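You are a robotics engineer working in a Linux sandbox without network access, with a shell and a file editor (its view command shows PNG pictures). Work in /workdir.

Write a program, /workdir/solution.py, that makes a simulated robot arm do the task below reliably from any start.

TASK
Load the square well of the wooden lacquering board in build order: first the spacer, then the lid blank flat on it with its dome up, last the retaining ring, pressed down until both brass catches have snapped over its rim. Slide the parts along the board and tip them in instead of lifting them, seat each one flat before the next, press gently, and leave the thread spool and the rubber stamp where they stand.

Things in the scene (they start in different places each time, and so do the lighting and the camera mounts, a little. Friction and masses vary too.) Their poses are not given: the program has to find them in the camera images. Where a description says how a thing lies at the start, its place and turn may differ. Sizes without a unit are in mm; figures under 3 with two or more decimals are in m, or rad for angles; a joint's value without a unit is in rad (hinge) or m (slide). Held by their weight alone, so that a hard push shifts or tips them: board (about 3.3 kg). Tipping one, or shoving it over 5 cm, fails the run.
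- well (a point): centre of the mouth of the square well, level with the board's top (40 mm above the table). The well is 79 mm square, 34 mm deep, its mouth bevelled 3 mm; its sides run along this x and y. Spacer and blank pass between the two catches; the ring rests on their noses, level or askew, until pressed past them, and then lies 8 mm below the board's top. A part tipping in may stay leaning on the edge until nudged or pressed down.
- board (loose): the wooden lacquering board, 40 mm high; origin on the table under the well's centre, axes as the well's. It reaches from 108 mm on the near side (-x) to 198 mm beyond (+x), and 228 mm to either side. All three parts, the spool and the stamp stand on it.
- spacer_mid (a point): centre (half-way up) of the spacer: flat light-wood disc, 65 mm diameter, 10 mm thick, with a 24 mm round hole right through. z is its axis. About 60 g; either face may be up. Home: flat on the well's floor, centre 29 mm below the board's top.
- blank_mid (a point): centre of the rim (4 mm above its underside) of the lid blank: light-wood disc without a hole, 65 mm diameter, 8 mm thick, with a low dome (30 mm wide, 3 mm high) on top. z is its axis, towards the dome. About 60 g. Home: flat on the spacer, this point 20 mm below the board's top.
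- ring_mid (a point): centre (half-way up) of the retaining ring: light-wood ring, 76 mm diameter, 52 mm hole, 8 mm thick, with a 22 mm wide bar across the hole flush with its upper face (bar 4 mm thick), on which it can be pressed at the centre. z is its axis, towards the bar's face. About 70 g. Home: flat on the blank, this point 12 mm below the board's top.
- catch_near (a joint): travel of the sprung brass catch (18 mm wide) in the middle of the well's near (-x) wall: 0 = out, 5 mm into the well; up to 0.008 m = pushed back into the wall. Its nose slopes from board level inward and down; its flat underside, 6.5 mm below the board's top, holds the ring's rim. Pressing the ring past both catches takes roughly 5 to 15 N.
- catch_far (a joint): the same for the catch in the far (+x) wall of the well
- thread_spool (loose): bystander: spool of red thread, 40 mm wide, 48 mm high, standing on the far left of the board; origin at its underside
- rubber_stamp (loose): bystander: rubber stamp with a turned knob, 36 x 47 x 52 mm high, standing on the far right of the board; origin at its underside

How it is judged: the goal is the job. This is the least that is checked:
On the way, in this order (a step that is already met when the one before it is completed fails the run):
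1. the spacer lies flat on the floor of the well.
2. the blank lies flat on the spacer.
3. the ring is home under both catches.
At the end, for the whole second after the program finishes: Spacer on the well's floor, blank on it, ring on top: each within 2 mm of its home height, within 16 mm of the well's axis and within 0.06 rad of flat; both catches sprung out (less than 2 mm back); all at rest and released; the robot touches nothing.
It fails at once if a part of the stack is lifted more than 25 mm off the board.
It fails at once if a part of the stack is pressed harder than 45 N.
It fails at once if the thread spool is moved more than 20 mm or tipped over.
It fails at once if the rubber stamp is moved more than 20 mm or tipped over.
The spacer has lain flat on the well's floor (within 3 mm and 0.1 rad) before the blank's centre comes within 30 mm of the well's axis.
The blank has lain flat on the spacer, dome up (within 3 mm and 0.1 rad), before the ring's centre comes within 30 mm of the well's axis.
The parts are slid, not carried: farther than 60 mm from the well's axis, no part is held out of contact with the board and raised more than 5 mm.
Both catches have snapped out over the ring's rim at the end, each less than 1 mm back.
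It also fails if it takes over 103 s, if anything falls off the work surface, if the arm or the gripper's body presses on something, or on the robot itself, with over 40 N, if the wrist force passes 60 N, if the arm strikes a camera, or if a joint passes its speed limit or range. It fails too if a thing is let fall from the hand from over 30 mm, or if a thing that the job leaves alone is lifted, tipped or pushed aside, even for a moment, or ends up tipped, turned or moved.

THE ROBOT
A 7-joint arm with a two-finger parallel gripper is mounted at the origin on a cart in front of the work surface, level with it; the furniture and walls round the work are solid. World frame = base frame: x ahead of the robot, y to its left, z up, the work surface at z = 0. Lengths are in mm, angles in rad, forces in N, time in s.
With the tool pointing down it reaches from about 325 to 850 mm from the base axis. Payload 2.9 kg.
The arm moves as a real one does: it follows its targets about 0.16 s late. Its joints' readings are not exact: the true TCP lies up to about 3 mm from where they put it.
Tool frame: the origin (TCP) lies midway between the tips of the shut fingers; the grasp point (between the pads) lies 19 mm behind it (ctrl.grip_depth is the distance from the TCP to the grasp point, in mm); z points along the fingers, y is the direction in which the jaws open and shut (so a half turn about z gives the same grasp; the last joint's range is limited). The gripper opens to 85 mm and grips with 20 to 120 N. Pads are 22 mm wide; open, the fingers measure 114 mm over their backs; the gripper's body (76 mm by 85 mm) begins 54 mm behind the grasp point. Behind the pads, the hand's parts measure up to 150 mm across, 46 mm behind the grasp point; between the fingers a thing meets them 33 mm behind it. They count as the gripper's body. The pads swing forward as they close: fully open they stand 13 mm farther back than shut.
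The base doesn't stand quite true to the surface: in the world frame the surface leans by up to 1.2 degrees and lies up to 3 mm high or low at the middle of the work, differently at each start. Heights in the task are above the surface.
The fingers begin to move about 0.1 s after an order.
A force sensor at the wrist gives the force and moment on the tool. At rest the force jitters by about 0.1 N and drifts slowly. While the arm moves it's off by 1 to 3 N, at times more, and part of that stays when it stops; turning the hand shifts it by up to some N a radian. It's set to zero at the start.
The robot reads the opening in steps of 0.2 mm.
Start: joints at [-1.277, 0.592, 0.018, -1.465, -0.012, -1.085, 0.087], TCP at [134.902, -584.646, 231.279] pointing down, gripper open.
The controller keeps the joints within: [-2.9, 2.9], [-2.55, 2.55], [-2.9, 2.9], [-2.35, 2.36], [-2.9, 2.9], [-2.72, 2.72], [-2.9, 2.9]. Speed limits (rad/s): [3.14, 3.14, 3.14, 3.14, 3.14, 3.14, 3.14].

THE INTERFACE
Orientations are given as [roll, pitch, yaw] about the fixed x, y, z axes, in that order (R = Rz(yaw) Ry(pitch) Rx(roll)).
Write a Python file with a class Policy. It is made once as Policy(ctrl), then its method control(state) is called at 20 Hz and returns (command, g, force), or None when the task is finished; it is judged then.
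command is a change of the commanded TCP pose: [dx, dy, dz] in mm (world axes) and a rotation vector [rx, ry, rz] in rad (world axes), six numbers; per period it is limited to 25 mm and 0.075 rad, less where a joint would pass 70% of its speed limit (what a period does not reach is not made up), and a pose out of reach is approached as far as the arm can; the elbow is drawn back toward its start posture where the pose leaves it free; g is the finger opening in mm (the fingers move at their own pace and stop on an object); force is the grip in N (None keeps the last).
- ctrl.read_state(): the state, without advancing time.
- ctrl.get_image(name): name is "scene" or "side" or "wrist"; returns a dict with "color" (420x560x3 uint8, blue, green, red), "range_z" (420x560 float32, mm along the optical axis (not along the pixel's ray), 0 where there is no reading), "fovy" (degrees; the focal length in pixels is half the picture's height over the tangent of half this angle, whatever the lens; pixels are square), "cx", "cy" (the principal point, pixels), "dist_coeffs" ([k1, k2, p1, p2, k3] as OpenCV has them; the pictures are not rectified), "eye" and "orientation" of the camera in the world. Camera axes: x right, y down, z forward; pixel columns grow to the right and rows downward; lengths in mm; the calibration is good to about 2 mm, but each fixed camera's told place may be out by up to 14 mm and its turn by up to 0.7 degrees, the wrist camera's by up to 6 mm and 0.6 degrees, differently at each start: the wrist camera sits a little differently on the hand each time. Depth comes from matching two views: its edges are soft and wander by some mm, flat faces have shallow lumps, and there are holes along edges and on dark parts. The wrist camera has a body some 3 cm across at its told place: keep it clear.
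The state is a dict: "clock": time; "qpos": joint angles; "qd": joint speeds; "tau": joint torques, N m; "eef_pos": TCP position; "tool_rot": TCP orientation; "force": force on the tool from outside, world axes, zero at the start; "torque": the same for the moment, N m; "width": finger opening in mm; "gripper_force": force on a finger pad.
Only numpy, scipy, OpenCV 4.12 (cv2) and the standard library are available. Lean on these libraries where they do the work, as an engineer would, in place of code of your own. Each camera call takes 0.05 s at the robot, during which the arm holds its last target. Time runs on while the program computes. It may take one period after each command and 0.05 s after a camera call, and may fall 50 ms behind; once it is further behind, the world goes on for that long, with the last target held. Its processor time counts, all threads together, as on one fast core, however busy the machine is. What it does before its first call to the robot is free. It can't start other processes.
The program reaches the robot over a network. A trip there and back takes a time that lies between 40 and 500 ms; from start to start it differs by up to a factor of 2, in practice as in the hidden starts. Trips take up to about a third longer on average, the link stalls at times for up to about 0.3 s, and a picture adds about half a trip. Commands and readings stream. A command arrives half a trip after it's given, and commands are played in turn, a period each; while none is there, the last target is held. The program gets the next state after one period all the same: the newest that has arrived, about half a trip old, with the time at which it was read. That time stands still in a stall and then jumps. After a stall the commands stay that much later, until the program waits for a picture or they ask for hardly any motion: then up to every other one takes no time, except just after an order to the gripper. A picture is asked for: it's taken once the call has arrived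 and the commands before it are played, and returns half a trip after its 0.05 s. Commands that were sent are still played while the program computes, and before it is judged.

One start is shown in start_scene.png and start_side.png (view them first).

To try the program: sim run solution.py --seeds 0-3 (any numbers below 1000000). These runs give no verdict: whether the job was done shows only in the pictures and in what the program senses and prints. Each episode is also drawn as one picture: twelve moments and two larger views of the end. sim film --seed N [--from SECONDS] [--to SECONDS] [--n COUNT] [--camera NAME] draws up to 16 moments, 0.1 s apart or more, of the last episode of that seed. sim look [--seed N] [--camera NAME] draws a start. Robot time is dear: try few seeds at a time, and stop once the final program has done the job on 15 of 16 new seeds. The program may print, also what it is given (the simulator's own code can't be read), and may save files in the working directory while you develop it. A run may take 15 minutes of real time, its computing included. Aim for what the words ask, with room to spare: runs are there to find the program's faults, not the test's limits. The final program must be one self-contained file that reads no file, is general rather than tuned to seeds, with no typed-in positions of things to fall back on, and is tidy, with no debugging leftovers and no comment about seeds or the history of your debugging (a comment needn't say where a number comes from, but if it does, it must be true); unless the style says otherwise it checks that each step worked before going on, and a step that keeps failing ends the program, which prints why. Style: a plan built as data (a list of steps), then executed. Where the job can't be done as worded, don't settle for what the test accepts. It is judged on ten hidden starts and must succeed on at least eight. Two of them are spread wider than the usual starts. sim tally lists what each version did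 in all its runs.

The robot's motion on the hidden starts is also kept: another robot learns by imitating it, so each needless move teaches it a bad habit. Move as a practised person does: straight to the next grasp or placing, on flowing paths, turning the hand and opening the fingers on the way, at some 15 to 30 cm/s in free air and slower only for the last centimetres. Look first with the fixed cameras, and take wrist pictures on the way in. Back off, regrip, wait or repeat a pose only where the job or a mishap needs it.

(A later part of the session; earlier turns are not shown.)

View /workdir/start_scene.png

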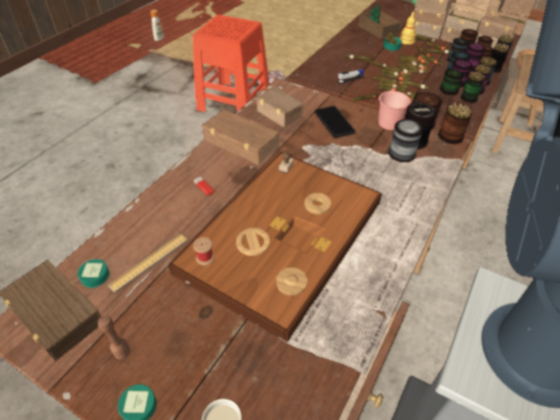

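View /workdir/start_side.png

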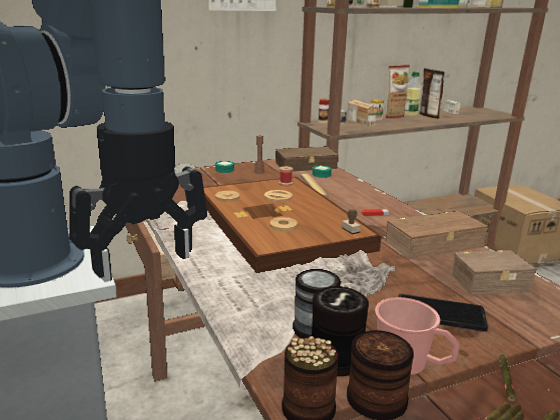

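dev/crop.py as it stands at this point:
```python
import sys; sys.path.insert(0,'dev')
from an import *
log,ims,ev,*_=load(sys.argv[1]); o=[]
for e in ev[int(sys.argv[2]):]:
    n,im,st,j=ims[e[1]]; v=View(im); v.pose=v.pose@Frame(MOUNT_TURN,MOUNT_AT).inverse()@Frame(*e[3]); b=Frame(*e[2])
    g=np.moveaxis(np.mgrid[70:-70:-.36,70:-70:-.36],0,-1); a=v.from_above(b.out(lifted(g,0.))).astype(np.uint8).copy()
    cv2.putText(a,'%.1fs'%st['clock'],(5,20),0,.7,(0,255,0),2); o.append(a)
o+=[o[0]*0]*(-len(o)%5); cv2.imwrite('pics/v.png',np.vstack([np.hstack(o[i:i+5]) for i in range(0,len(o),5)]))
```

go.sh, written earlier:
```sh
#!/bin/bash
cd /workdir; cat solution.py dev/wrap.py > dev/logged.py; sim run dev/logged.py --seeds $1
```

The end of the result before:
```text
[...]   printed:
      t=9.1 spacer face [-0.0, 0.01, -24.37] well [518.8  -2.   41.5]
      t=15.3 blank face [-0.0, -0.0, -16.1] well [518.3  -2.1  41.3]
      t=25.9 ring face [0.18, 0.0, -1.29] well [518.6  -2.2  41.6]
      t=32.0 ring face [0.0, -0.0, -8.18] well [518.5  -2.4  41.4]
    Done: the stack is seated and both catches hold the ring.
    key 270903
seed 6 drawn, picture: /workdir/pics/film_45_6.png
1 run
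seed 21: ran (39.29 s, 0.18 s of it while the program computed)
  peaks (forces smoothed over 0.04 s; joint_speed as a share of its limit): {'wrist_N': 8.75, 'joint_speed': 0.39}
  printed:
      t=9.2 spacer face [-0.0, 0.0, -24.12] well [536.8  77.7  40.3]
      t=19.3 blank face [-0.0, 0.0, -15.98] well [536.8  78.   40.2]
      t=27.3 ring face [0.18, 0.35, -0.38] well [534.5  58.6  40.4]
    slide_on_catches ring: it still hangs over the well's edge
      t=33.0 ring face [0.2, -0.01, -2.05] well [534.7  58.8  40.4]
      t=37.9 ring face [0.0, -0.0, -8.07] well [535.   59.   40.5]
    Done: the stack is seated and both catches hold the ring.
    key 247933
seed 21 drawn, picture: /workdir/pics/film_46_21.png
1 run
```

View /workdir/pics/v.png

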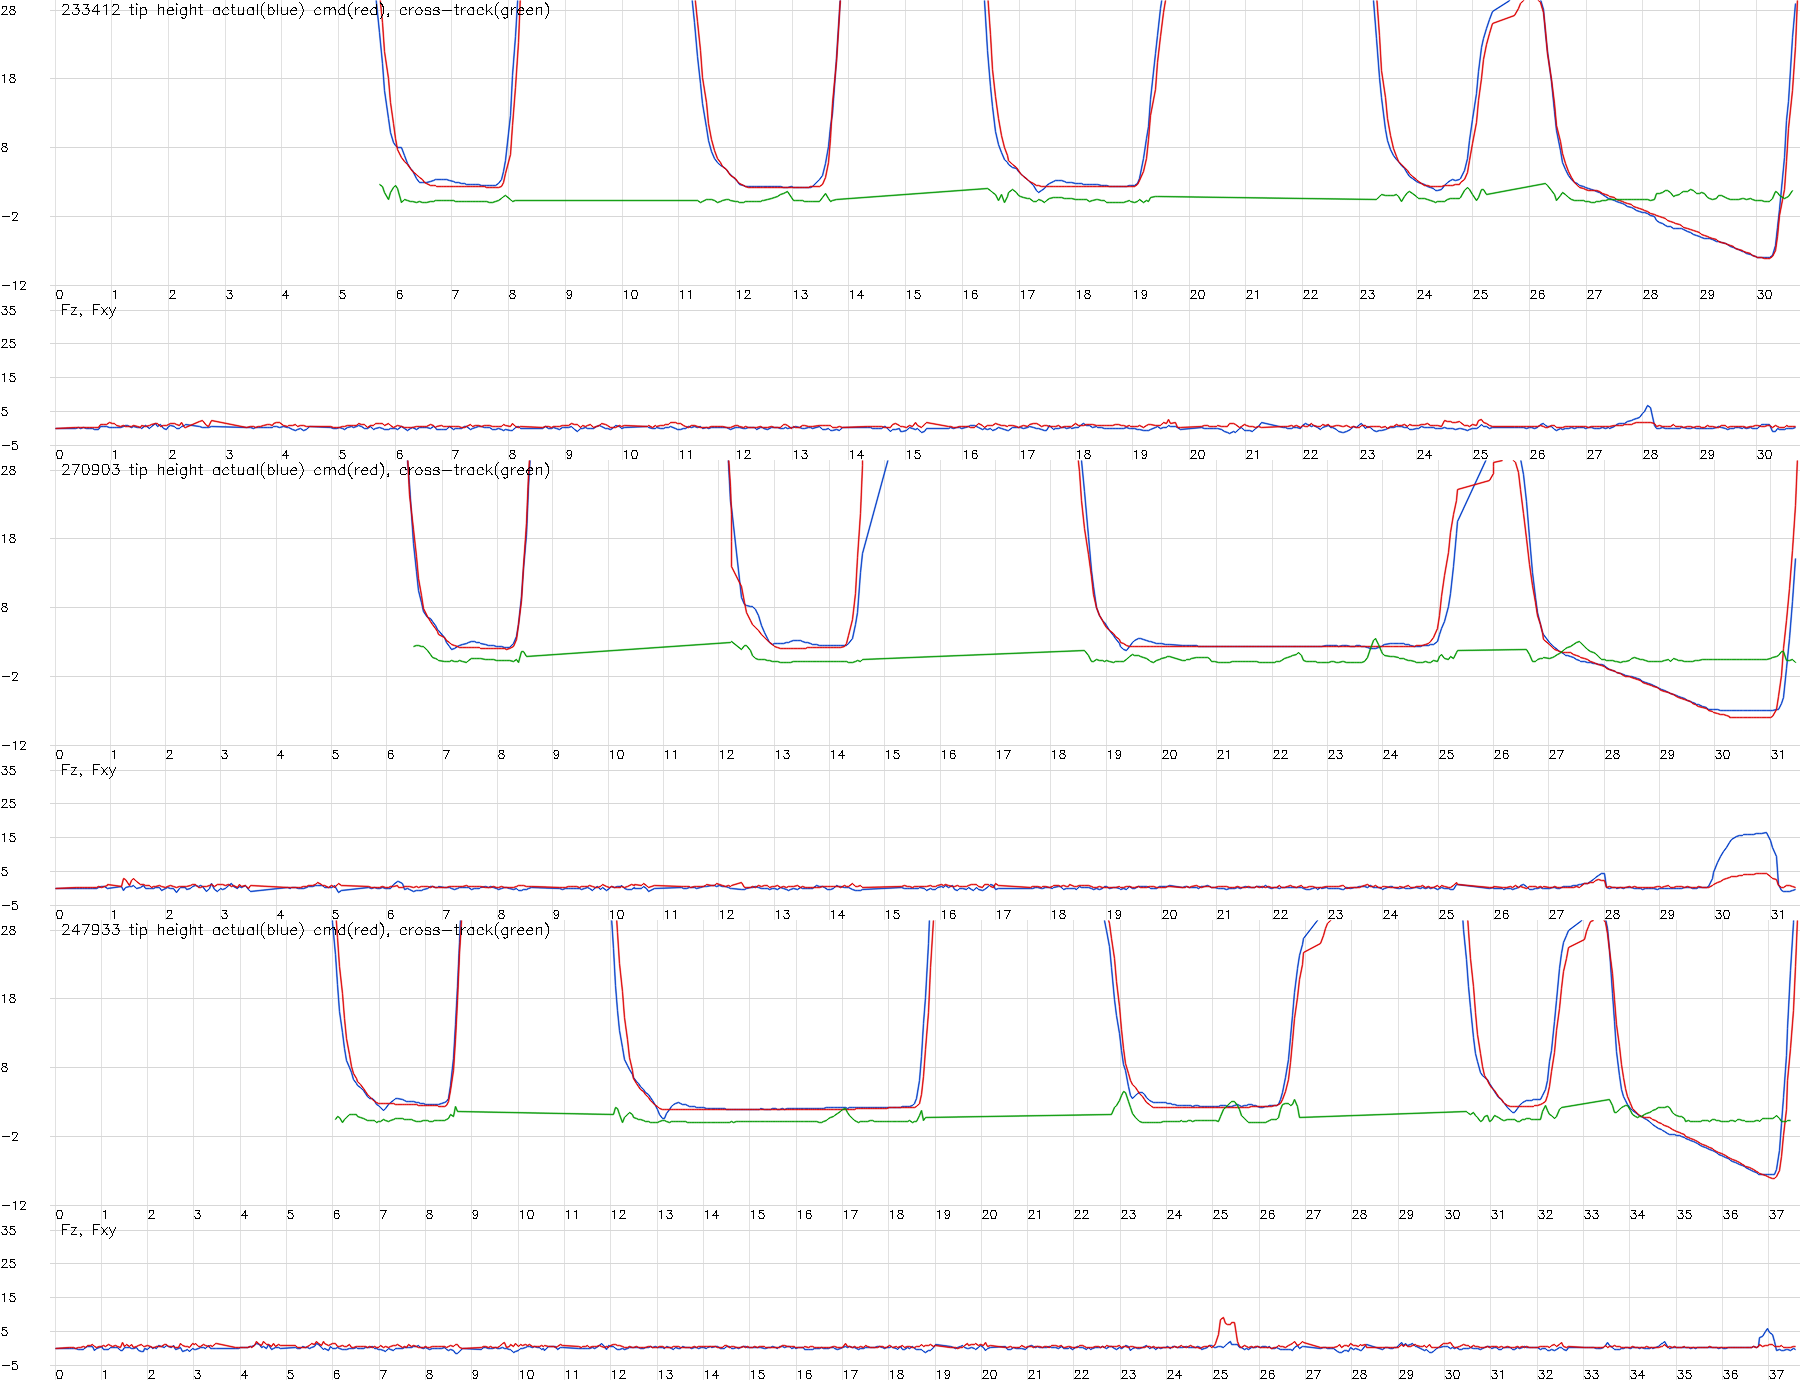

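```bash
cd /workdir; sim film --seed 21 --from 24.6 --to 26.1 --n 16 --camera wrist; python3 dev/crop.py 247933 5
```

View /workdir/pics/part_2_21.png

View /workdir/pics/v.png

```text
picture: /workdir/pics/part_2_21.png
```

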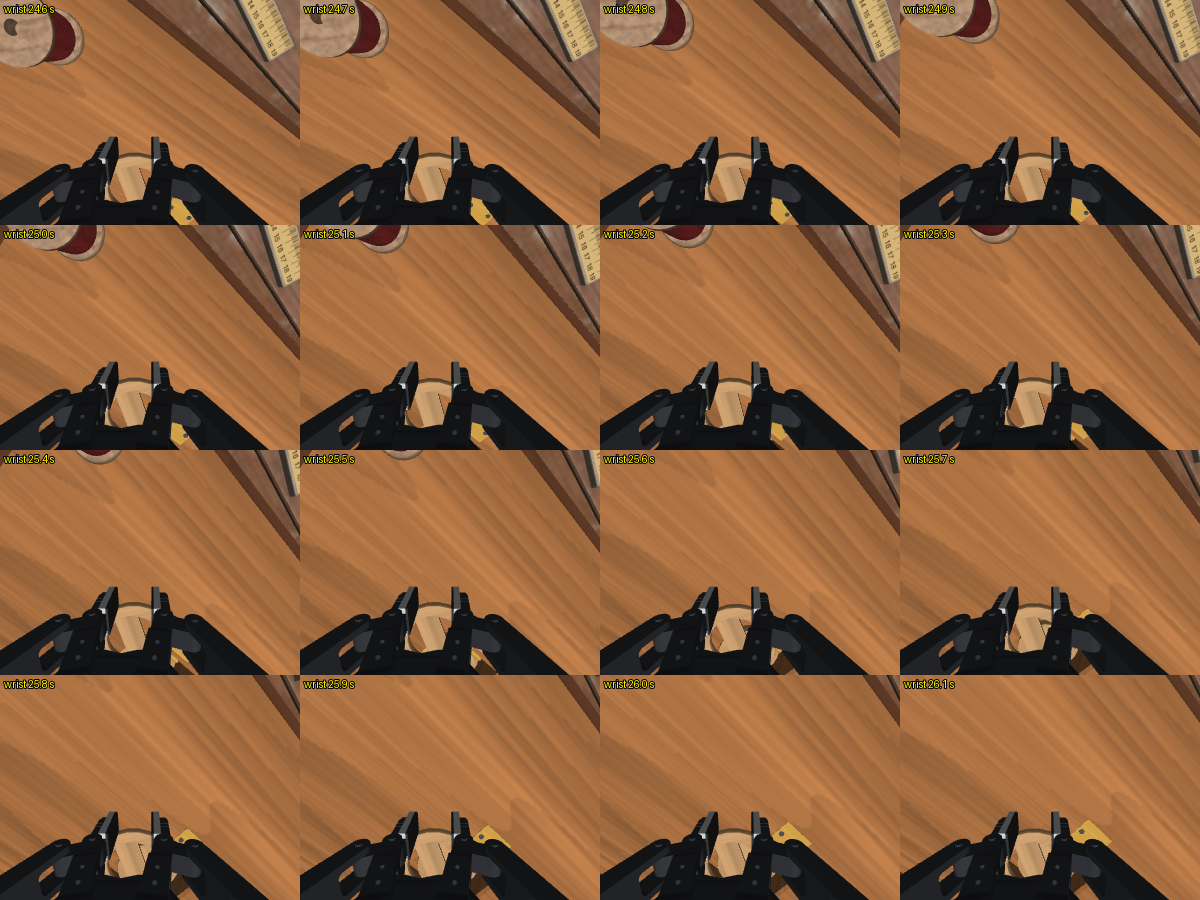

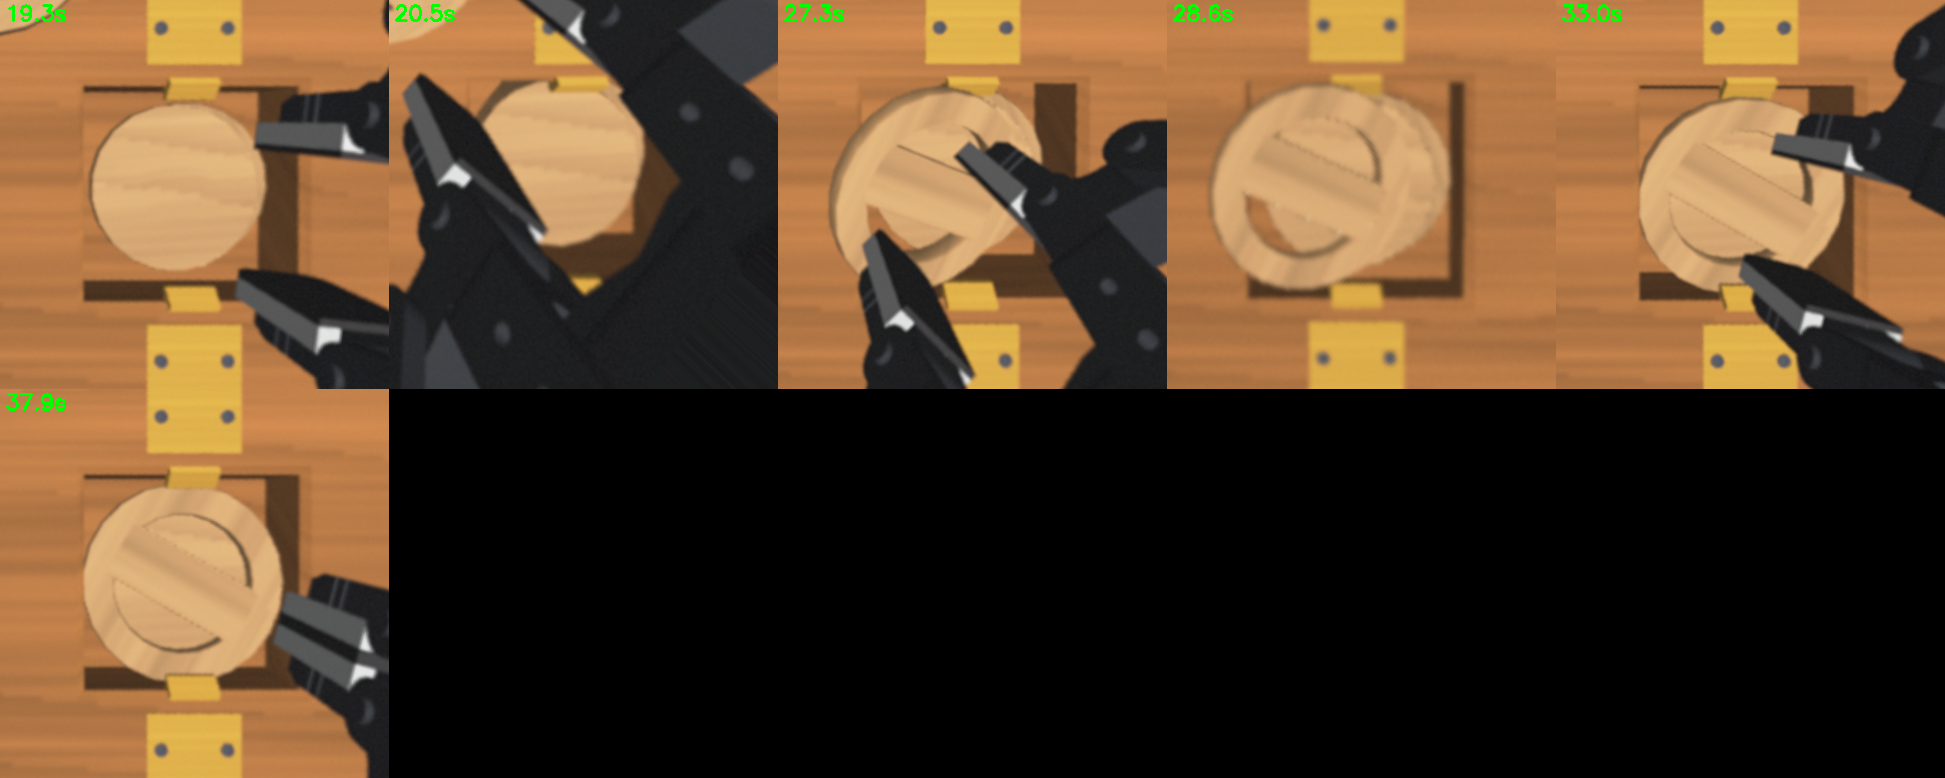

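```bash
cd /workdir && cat -n solution.py | sed -n 1,470p
```

```bash
cd /workdir && cat -n solution.py | sed -n 470,900p
```

```bash
cd /workdir && cat dev/go.sh dev/wrap.py dev/t2.py dev/an.py dev/ed.py; cat dev/model.py; sim tally
```

```text
     1	"""Load the well of the lacquering board: spacer, lid blank, retaining ring.
     2	
     3	The half-open fingers serve as a fork that slides each disc along the board until it tips into
     4	the well; the shut fingers then press the ring under the catches.  Units: mm, rad, N, s.
     5	"""
     6	from dataclasses import dataclass, field
     7	from itertools import cycle
     8	
     9	import cv2
    10	import numpy as np
    11	from scipy.ndimage import map_coordinates
    12	from scipy.optimize import least_squares, linear_sum_assignment
    13	from scipy.spatial import cKDTree
    14	from scipy.spatial.transform import Rotation
    15	
    16	cv2.setNumThreads(1)
    17	
    18	
    19	@dataclass(frozen=True)
    20	class Part:
    21	    radius: float
    22	    hole: float         # radius of the hole, 0 for none
    23	    thickness: float
    24	    home: float         # height of the upper face at home, from the board's top
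    25	
    26	
    27	PARTS = {
    28	    "spacer": Part(32.5, 12.0, 10.0, -24.0),
    29	    "blank": Part(32.5, 0.0, 8.0, -16.0),
    30	    "ring": Part(38.0, 26.0, 8.0, -8.0),
    31	}
    32	
    33	
    34	@dataclass(frozen=True)
    35	class Bystander:
    36	    radius: float       # at its foot
    37	    top: float          # radius at its top
    38	
    39	
    40	SPOOL, STAMP = Bystander(20.0, 20.0), Bystander(25.0, 12.0)
    41	
    42	# The board, in its own frame: origin in the middle of the well's mouth, z up.
    43	BOARD_X, BOARD_Y, BOARD_HEIGHT = (-108.0, 198.0), 228.0, 40.0
    44	WELL_HALF, MOUTH_HALF, NOSE_TIP = 39.5, 42.5, 34.5
    45	PLATE_X, PLATE_HALF = 60.2, (13.0, 17.0)        # the brass plates behind the catches
    46	
    47	# The hand.
    48	FORK = 30.0                                     # opening for pushing
    49	PAD_HALF, PAD_LENGTH = 11.0, 37.5
    50	PAD_STRIP = (1.7, 6.9)                          # grey side of a pad, outward from its face
    51	TIP_RISE = 0.6                                  # the tips stand this far back at that opening
    52	MOUNT_AT = np.array([77.76, 15.68, -142.82])    # wrist camera as it is told, in the tool frame
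    53	MOUNT_TURN = Rotation.from_euler("xyz", [-18.09, -0.10, 89.96], degrees=True).as_matrix()
    54	
    55	
    56	class Failure(Exception):
    57	    """A step did not work."""
    58	
    59	
    60	class Astray(Failure):
    61	    """The part has not got all the way to the well."""
    62	
    63	
    64	class Askew(Failure):
    65	    """The part is in the well but not home."""
    66	
    67	
    68	def heading(angle):
    69	    return np.array([np.cos(angle), np.sin(angle)])
    70	
    71	
    72	def wrap(angle):
    73	    return (angle + np.pi) % (2 * np.pi) - np.pi
    74	
    75	
    76	def lifted(xy, z):
    77	    """Points of the plane with a height added."""
    78	    xy = np.asarray(xy, float)
    79	    return np.concatenate([xy, np.broadcast_to(z, xy.shape[:-1])[..., None]], axis=-1)
    80	
    81	
    82	def fit_plane(points, band):
    83	    """The plane z = a x + b y + c that most of the points lie on, to within `band`."""
    84	    if len(points) < 40:
    85	        raise Failure("too few depth readings on a face that should be flat")
    86	    basis, heights = lifted(points[:, :2], 1.0), points[:, 2]
    87	    trios = np.random.default_rng(0).integers(len(points), size=(120, 3))
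    88	    planes = (np.linalg.pinv(basis[trios]) @ heights[trios, None])[..., 0]
    89	    voters = slice(None, None, 1 + len(points) // 1500)
    90	    plane = planes[(np.abs(planes @ basis[voters].T - heights[voters]) < band).sum(1).argmax()]
    91	    for _ in range(3):
    92	        near = np.abs(basis @ plane - heights) < 1.3 * band
    93	        plane = np.linalg.lstsq(basis[near], heights[near], rcond=None)[0]
    94	    return plane
    95	
    96	
    97	def above(points, plane):
    98	    return points[:, 2] - lifted(points[:, :2], 1.0) @ plane
    99	
   100	
   101	class Frame:
   102	    """A rigid frame: `turn` and `origin` take its coordinates to the parent's."""
   103	
   104	    def __init__(self, turn, origin):
   105	        self.turn, self.origin = turn, np.asarray(origin, float)
   106	
   107	    @classmethod
   108	    def on_plane(cls, plane, xy, yaw):
   109	        z = np.array([-plane[0], -plane[1], 1.0])
   110	        x = lifted(heading(yaw), plane[:2] @ heading(yaw))
   111	        axes = np.column_stack([x, np.cross(z, x), z])
   112	        return cls(axes / np.linalg.norm(axes, axis=0), lifted(xy, plane @ lifted(xy, 1.0)))
   113	
   114	    @property
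   115	    def yaw(self):
   116	        return np.arctan2(self.turn[1, 0], self.turn[0, 0])
   117	
   118	    def out(self, points):
   119	        return points @ self.turn.T + self.origin
   120	
   121	    def into(self, points):
   122	        return (points - self.origin) @ self.turn
   123	
   124	    def __matmul__(self, child):
   125	        return Frame(self.turn @ child.turn, self.out(child.origin))
   126	
   127	    def inverse(self):
   128	        return Frame(self.turn.T, self.into(np.zeros(3)))
   129	
   130	
   131	# ------------------------------------------------------------------------------------ seeing
   132	
   133	class View:
   134	    """One picture, with the camera's pose in the world."""
   135	
   136	    def __init__(self, image):
   137	        self.color, self.depth = image["color"].astype(np.float32), image["range_z"]
   138	        self.focal = self.depth.shape[0] / 2 / np.tan(np.radians(image["fovy"]) / 2)
   139	        self.centre = np.array([image["cx"], image["cy"]])
   140	        self.lens = np.asarray(image["dist_coeffs"], float)
   141	        self.pose = Frame(Rotation.from_euler("xyz", image["orientation"]).as_matrix(),
   142	                          image["eye"])
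   143	
   144	    def pixels(self, points, pose=None):
   145	        ray = (pose or self.pose).into(points)
   146	        x, y = ray[..., 0] / ray[..., 2], ray[..., 1] / ray[..., 2]
   147	        k1, k2, p1, p2, k3 = self.lens
   148	        r2 = x * x + y * y
   149	        gain = 1 + r2 * (k1 + r2 * (k2 + r2 * k3)) + 2 * (p1 * y + p2 * x)
   150	        return np.stack([x * gain + p2 * r2, y * gain + p1 * r2], -1) * self.focal + self.centre
   151	
   152	    def camera_points(self, pixels):
   153	        """The depth readings at whole pixels as points in the camera's frame."""
   154	        depth = self.depth[pixels[:, 1], pixels[:, 0]]
   155	        ideal = (pixels[depth > 0, None] - self.centre) / self.focal
   156	        if len(ideal) == 0:
   157	            raise Failure("the camera gives no depth readings")
   158	        rays = cv2.undistortPoints(ideal, np.eye(3), self.lens)[:, 0]
   159	        return lifted(rays, 1.0) * depth[depth > 0, None]
   160	
   161	    def cloud(self, stride):
   162	        rows, cols = self.depth.shape
   163	        grid = np.mgrid[0:cols:stride, 0:rows:stride].reshape(2, -1).T
   164	        return self.pose.out(self.camera_points(grid))
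   165	
   166	    def shows(self, points):
   167	        """Which points are inside the picture with nothing well in front of them."""
   168	        pixel = self.pixels(points)
   169	        depth = sample(self.depth, pixel, order=0)
   170	        inside = np.all((pixel > 4) & (pixel < np.array(self.depth.shape[::-1]) - 5), axis=-1)
   171	        return inside & (depth > self.pose.into(points)[..., 2] - 6)
   172	
   173	    def from_above(self, points):
   174	        """The colours at a grid of points."""
   175	        return cv2.remap(self.color, self.pixels(points).astype(np.float32), None,
   176	                         cv2.INTER_LINEAR, borderMode=cv2.BORDER_REPLICATE)
   177	
   178	
   179	def sample(channel, pixels, order=1):
   180	    return map_coordinates(channel, [pixels[..., 1], pixels[..., 0]], order=order, mode="nearest")
   181	
   182	
   183	def brassiness(color):
   184	    """Green over blue: high on brass, low on both kinds of wood."""
   185	    return color[..., 1] - color[..., 0]
   186	
   187	
   188	def find_edges(channel, pixels, beyond, reach):
   189	    """The steepest fall of the channel near each pixel, searching towards and away from `beyond`.
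   190	
   191	    Returns the places, the unit search directions and the falls per pixel.
   192	    """
   193	    normal = beyond - pixels
   194	    normal /= np.linalg.norm(normal, axis=1, keepdims=True)
   195	    steps = np.arange(-reach - 1.0, reach + 1.1, 0.5)
   196	    profile = sample(channel, pixels[:, None] + steps[:, None] * normal[:, None])
   197	    fall = np.maximum(profile[:, :-2] - profile[:, 2:], 0)
   198	    steps = steps[1:-1]
   199	    weight = fall ** 2 * (np.abs(steps - steps[fall.argmax(1), None]) <= 1.5) + 1e-9
   200	    offset = weight @ steps / weight.sum(1)
   201	    return pixels + offset[:, None] * normal, normal, fall.max(1)
   202	
   203	
   204	def calibrate_mount(view, width):
   205	    """The wrist camera's true pose in the tool frame, from the grey sides of the two pads."""
   206	    def side(y, z):
   207	        y, z = np.broadcast_arrays(y, z)
   208	        points = np.stack([np.full(y.shape, PAD_HALF), width / 2 + y, -TIP_RISE - z], -1)
   209	        return np.concatenate([points.reshape(-1, 3) * [1, sign, 1] for sign in (1, -1)])
   210	
   211	    def mount(x):
   212	        return Frame(Rotation.from_rotvec(x[3:6]).as_matrix() @ MOUNT_TURN, MOUNT_AT + x[:3])
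   213	
   214	    inner, outer = PAD_STRIP
   215	    along, upper = np.linspace(7, 35, 40), np.linspace(17, 35, 26)
   216	    across = np.linspace(inner + 0.8, outer - 0.8, 20)
   217	    # Each edge with a point just on its darker side: rubber, finger link, and below the bright top.
   218	    edge = np.concatenate([side(inner, along), side(outer, upper), side(across, PAD_LENGTH)])
   219	    dark = np.concatenate([side(inner - 1, along), side(outer + 1, upper),
   220	                           side(across, PAD_LENGTH - 1)])
   221	    top = edge[:, 2] < -PAD_LENGTH
   222	    face = side(np.linspace(inner + 1.6, outer - 1.6, 4)[:, None], np.linspace(12, 31, 24))
   223	    grey = view.color.min(axis=2)
   224	
   225	    x = np.zeros(8)     # shift, turn, and how far the strips' inner and outer edges are out
   226	    on, off = view.pixels(edge, mount(x)), view.pixels(dark, mount(x))
   227	    aside = 2 * (off - on) / np.linalg.norm(off - on, axis=1, keepdims=True)
   228	    shifts = np.mgrid[-22:23, -22:23].reshape(2, -1).T[:, None]
   229	    contrast = np.log((sample(grey, (on - aside)[::2] + shifts, 0) + 10)
   230	                      / (sample(grey, (on + aside)[::2] + shifts, 0) + 10))
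   231	    shift = shifts[np.minimum(contrast, 0.35).sum(1).argmax(), 0]
   232	    x[:3] = -MOUNT_TURN[:, :2] @ shift * mount(x).into(edge)[:, 2].mean() / view.focal
   233	
   234	    def misfit(x):
   235	        camera = mount(x)
   236	        out = np.where(np.abs(edge[:, 1]) < width / 2 + np.mean(PAD_STRIP), x[6], x[7])
   237	        points = edge + np.outer(out * np.sign(edge[:, 1]), [0, 1, 0])
   238	        edges = ((view.pixels(points, camera) - found) * normal).sum(1)
   239	        depths = camera.out(readings)[:, 0] - PAD_HALF
   240	        return np.r_[edges[clear] / 0.3, depths / 0.8, x[:3] / 4, x[3:6] / 0.004, x[6:] / 0.3]
   241	
   242	    for reach in (3, 2):
   243	        found, normal, fall = find_edges(grey, view.pixels(edge, mount(x)),
   244	                                         view.pixels(dark, mount(x)), reach)
   245	        clear = fall > 8
   246	        readings = view.camera_points(np.rint(view.pixels(face, mount(x))).astype(int))
   247	        x = least_squares(misfit, x, loss="soft_l1", x_scale="jac", max_nfev=12).x
   248	    if min(clear[top].mean(), clear[~top].mean()) < 0.5 or np.median(np.abs(misfit(x))) > 1.2:
   249	        raise Failure("the finger pads are not to be made out in the wrist picture")
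   250	    return mount(x)
   251	
   252	
   253	def find_board(view):
   254	    """The board's frame, roughly, from a fixed camera: the widest slab of its height on the table."""
   255	    cloud, span, cell = view.cloud(2), 1000.0, 6.0
   256	    cloud = cloud[(cloud[:, 0] > 0) & (np.hypot(cloud[:, 0], cloud[:, 1]) < span)]
   257	    table = fit_plane(cloud[np.abs(cloud[:, 2]) < 30], 3.0)
   258	    cloud = cloud[np.abs(above(cloud, table) - BOARD_HEIGHT) < 15]
   259	    corner = np.array([0.0, -span])
   260	    cells = ((cloud[:, :2] - corner) / cell).astype(int)
   261	    filled = np.zeros((int(span / cell) + 1, int(2 * span / cell) + 1), np.uint8)
   262	    filled[cells[:, 0], cells[:, 1]] = 1
   263	    filled = cv2.morphologyEx(filled, cv2.MORPH_CLOSE, np.ones((3, 3), np.uint8))
   264	    filled = cv2.morphologyEx(filled, cv2.MORPH_OPEN, np.ones((7, 7), np.uint8))
   265	    outlines = cv2.findContours(filled, cv2.RETR_EXTERNAL, cv2.CHAIN_APPROX_NONE)[0]
   266	    if not outlines:
   267	        raise Failure("there is no board on the table")
   268	    outline = max(outlines, key=cv2.contourArea)[:, 0, ::-1]
   269	    centre, size, angle = cv2.minAreaRect(((outline + 0.5) * cell + corner).astype(np.float32))
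   270	    yaw = np.radians(angle + (90 if size[0] > size[1] else 0))
   271	    yaw = wrap(2 * yaw) / 2     # the board's x points away from the robot
   272	    top = fit_plane(cloud[np.linalg.norm(cloud[:, :2] - centre, axis=1) < BOARD_Y], 2.0)
   273	    return locate_well(view, Frame.on_plane(top, centre - np.mean(BOARD_X) * heading(yaw), yaw), 40)
   274	
   275	
   276	def moved(board, shift, turn):
   277	    """The board's frame shifted and turned in its own plane."""
   278	    return board @ Frame(Rotation.from_rotvec([0, 0, turn]).as_matrix(), lifted(shift, 0.0))
   279	
   280	
   281	def locate_well(view, board, span):
   282	    """The board's frame set roughly on the two brass plates, searching `span` to each side."""
   283	    cell, slack = 2.0, int(span / 2)
   284	    grid = np.moveaxis(np.mgrid[-42 - slack:43 + slack, -16 - slack:17 + slack], 0, -1) * cell
   285	    brass = brassiness(view.from_above(board.out(lifted(grid, 0.0))))
   286	    window, matches = grid[slack:-slack, slack:-slack], []
   287	    for turn in np.radians(np.arange(-8, 8.1, 1.0)):
   288	        inset = np.minimum(PLATE_HALF[0] - np.abs(np.abs(window @ heading(turn)) - PLATE_X),
   289	                           PLATE_HALF[1] - np.abs(window @ heading(turn + np.pi / 2)))
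   290	        plates = np.clip(inset / cell + 0.5, 0, 1).astype(np.float32)
   291	        _, score, _, at = cv2.minMaxLoc(cv2.matchTemplate(brass, plates, cv2.TM_CCOEFF_NORMED))
   292	        matches.append((score, at[::-1], turn))
   293	    score, at, turn = max(matches)
   294	    if score < 0.4:
   295	        raise Failure("the well and its brass plates are not to be found")
   296	    return moved(board, (np.array(at) - slack) * cell, turn)
   297	
   298	
   299	def refine_well(view, board):
   300	    """The board's frame fitted to the edges of the plates; None if too little of them shows."""
   301	    line = np.linspace(-0.85, 0.85, 14)[:, None]
   302	    normals = np.repeat([[1.0, 0], [-1, 0], [0, 1], [0, -1]], len(line), axis=0)
   303	    rim = (normals + np.tile(line, (4, 1)) * normals[:, ::-1]) * PLATE_HALF
   304	    rim = lifted(np.r_[rim + [PLATE_X, 0], rim - [PLATE_X, 0]], 0.0)
   305	    normals = lifted(np.r_[normals, normals], 0.0)
   306	
   307	    def placed(x, points):
   308	        return moved(board, x[:2], x[2]).out(points)
   309	
   310	    def misfit(x):
   311	        edges = ((view.pixels(placed(x, rim)) - found) * normal).sum(1)
   312	        return np.r_[edges[seen] / 0.5, x[2] / 0.004]
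   313	
   314	    brass, x = brassiness(view.color), np.zeros(3)
   315	    per_mm = view.focal / view.pose.into(board.origin)[2]
   316	    for reach in (4.0, 1.5):
   317	        found, normal, fall = find_edges(brass, view.pixels(placed(x, rim)),
   318	                                         view.pixels(placed(x, rim + normals)),
   319	                                         np.ceil(max(reach * per_mm, 2)))
   320	        seen = view.shows(placed(x, rim)) & (fall > 5)
   321	        if min((seen & (normals[:, axis] != 0)).sum() for axis in (0, 1)) < 12:
   322	            return None
   323	        x = least_squares(misfit, x, loss="cauchy", x_scale="jac", max_nfev=20).x
   324	    return moved(board, x[:2], x[2]) if np.median(np.abs(misfit(x))) < 1.5 else None
   325	
   326	
   327	def part_scores(view, board, part, near=None):
   328	    """How well a part fits on the board, or just near one place: a grid of places and their scores."""
   329	    cell, centre, half = 1.5, near, np.array([15, 15])
   330	    if near is None:
   331	        centre, half = [np.mean(BOARD_X), 0], np.array([np.ptp(BOARD_X) / 2, BOARD_Y]) - 22
   332	    pad = int((part.radius + 5) / cell)
   333	    x, y = (np.arange(-n - pad, n + pad + 1) * cell for n in (half / cell).astype(int))
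   334	    grid = np.stack(np.meshgrid(x, y, indexing="ij"), -1) + centre
   335	    blue = np.log(view.from_above(board.out(lifted(grid, part.thickness)))[..., 0] + 10)
   336	    r = np.hypot(*np.mgrid[-pad:pad + 1, -pad:pad + 1]) * cell
   337	    shape = np.clip((part.radius - r) / 3 + 0.5, 0, 1)
   338	    if part is PARTS["ring"]:
   339	        # The bar may lie any way round, so it counts with its share of each circle.
   340	        shape = np.where(r < part.hole, np.arcsin(11 / np.maximum(r, 11)) / (np.pi / 2), shape)
   341	    elif part.hole:
   342	        shape *= np.clip((r - part.hole) / 3 + 0.5, 0, 1)
   343	    scores = cv2.matchTemplate(blue, shape.astype(np.float32), cv2.TM_CCOEFF_NORMED)
   344	    return grid[pad:-pad, pad:-pad], scores
   345	
   346	
   347	def find_parts(view, board):
   348	    """Where the three parts lie on the board."""
   349	    maps = [part_scores(view, board, part) for part in PARTS.values()]
   350	    grid, scores = maps[0][0], np.array([score for _, score in maps])
   351	    free, table, places = np.abs(grid).max(axis=-1) > MOUTH_HALF, [], []
   352	    for _ in PARTS:
   353	        peak = grid.reshape(-1, 2)[np.where(free, scores.max(0), -1).argmax()]
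   354	        distance = np.linalg.norm(grid - peak, axis=-1)
   355	        near = scores[:, distance < 6]
   356	        table.append(near.max(1))
   357	        places.append(grid[distance < 6][near.argmax(1)])
   358	        free &= distance > 55
   359	    peaks, kinds = linear_sum_assignment(table, maximize=True)
   360	    if min(table[p][k] for p, k in zip(peaks, kinds)) < 0.5:
   361	        raise Failure("the three parts are not all to be found on the board")
   362	    return {list(PARTS)[k]: places[p][k] for p, k in zip(peaks, kinds)}
   363	
   364	
   365	def over_board(points, margin):
   366	    return ((points[..., 0] > BOARD_X[0] + margin) & (points[..., 0] < BOARD_X[1] - margin)
   367	            & (np.abs(points[..., 1]) < BOARD_Y - margin))
   368	
   369	
   370	def find_bystanders(view, board):
   371	    """The tall things on the board with their places: the spool on the left, the stamp on the right."""
   372	    cloud = board.into(view.cloud(2))
   373	    tall = cloud[over_board(cloud, 0) & (cloud[:, 2] > 20) & (cloud[:, 2] < 70)]
   374	    found = []
   375	    while len(tall):
   376	        near = np.linalg.norm(tall[:, :2] - tall[tall[:, 2].argmax(), :2], axis=1) < 55
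   377	        if near.sum() >= 4:
   378	            place = np.median(tall[near & (tall[:, 2] >= np.median(tall[near, 2])), :2], axis=0)
   379	            found.append((SPOOL if place[1] > 0 else STAMP, place))
   380	        tall = tall[~near]
   381	    return found
   382	
   383	
   384	def level_board(view, board):
   385	    """The board's frame laid on its top as this picture's depth shows it."""
   386	    cloud = board.into(view.cloud(5))
   387	    top = over_board(cloud, 25) & (np.abs(cloud[:, :2]).max(axis=1) > MOUTH_HALF + 8)
   388	    plane = fit_plane(cloud[top & (np.abs(cloud[:, 2]) < 35)], 1.2)
   389	    return board @ Frame.on_plane(plane, np.zeros(2), 0.0)
   390	
   391	
   392	def part_in_view(view, board, part, place):
   393	    """The place of a part expected near `place`; None if it doesn't show there."""
   394	    rim = place + (part.radius + 3) * heading(np.linspace(0, 2 * np.pi, 24, endpoint=False)).T
   395	    if view.shows(board.out(lifted(rim, part.thickness))).mean() < 0.8:
   396	        return None
   397	    grid, scores = part_scores(view, board, part, place)
   398	    return grid.reshape(-1, 2)[scores.argmax()] if scores.max() > 0.55 else None
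   399	
   400	
   401	def search_part(view, board, part, others):
   402	    """Where a part lies, on the board or half in the well: the largest raised patch not accounted for."""
   403	    cloud = board.into(view.cloud(2))
   404	    in_mouth = np.abs(cloud[:, :2]).max(axis=1) < NOSE_TIP - 2
   405	    raised = over_board(cloud, 0) & (cloud[:, 2] < 30)
   406	    raised &= cloud[:, 2] > np.where(in_mouth, part.home - part.thickness, 0) + 4.5
   407	    for other, at in others:
   408	        raised &= np.linalg.norm(cloud[:, :2] - at, axis=1) > other.radius + 8
   409	    points = cloud[raised, :2]
   410	    if len(points) < 150:
   411	        raise Astray("the part is neither in the well nor on its way there")
   412	    tree, seeds = cKDTree(points), points[::8]
   413	    centre = seeds[tree.query_ball_point(seeds, part.radius, return_length=True).argmax()]
   414	    for _ in range(3):
   415	        patch = points[tree.query_ball_point(centre, part.radius + 12)]
   416	        centre = np.percentile(patch, [1, 99], axis=0).mean(axis=0)
   417	    return centre
   418	
   419	
   420	def face_in_well(view, board, part):
   421	    """The plane of a part's upper face in the well's mouth; None if the part isn't there."""
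   422	    cloud = board.into(view.cloud(3))
   423	    inside = np.abs(cloud[:, :2]).max(axis=1) < NOSE_TIP - 2
   424	    if part is PARTS["ring"]:
   425	        inside &= np.abs(np.hypot(cloud[:, 0], cloud[:, 1]) - (part.radius + part.hole) / 2) < 3.5
   426	    cloud = cloud[inside & (cloud[:, 2] < 14)]
   427	    face = cloud[cloud[:, 2] > part.home - part.thickness / 2 + 0.5]
   428	    return fit_plane(face, 1.0) if len(face) > max(0.3 * len(cloud), 40) else None
   429	
   430	
   431	def dome_height(view, board, face):
   432	    """How far the middle of the disc in the well stands out of the plane of its face."""
   433	    cloud = board.into(view.cloud(2))
   434	    cloud = cloud[(np.abs(cloud[:, :2]).max(axis=1) < 16) & (np.abs(above(cloud, face)) < 6)]
   435	    spots = np.mgrid[-8:9:4, -8:9:4].reshape(2, -1).T
   436	    patches = cKDTree(cloud[:, :2]).query_ball_point(spots, 6.0)
   437	    return max((above(cloud[patch], face).mean() for patch in patches if patch), default=0.0)
   438	
   439	
   440	def catches_out(view, board):
   441	    """Whether brass shows over the ring's rim at each catch that is in the picture."""
   442	    brass = brassiness(view.color) / view.color[..., 1].clip(1)
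   443	    across = np.linspace(-5, 5, 7)
   444	    for side in (-1, 1):
   445	        tip = board.out(lifted(np.c_[np.full(7, side * (NOSE_TIP + 1.5)), across], -5.0))
   446	        rim = board.out(lifted(np.c_[np.full(7, side * (NOSE_TIP - 3.5)), across], -8.0))
   447	        if view.shows(tip).all() and view.shows(rim).all():
   448	            if sample(brass, view.pixels(tip)).mean() < sample(brass, view.pixels(rim)).mean() + 0.12:
   449	                return False
   450	    return True
   451	
   452	
   453	class Surface:
   454	    """The board's top as the arm meets it, pooled over the wrist pictures.
   455	
   456	    A picture gives the height under the fingertips, and a slope that is spoilt by any tilt of the
   457	    camera on the hand.  That tilt turns with the hand, so it is solved for along with the plane.
   458	    """
   459	
   460	    def __init__(self):
   461	        self.rows, self.values = np.eye(2, 5, 3) / 0.005, np.zeros(2)
   462	        self.plane = self.camera_tilt = None
   463	
   464	    def add(self, board, tool):
   465	        slope = -board.turn[:2, 2] / board.turn[2, 2]
   466	        under = board.origin[2] + slope @ (tool.origin - board.origin)[:2]
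   467	        rows = np.block([[np.eye(2, 3), np.cross(tool.turn.T[:2], board.turn[:, 2]).T[:2]],
   468	                         [tool.origin[:2], 1.0, np.zeros(2)]])
   469	        doubts = np.array([0.004, 0.004, 0.2 + 0.005 * (tool.origin[2] - under)])
   470	        self.rows = np.r_[self.rows, rows / doubts[:, None]]
```

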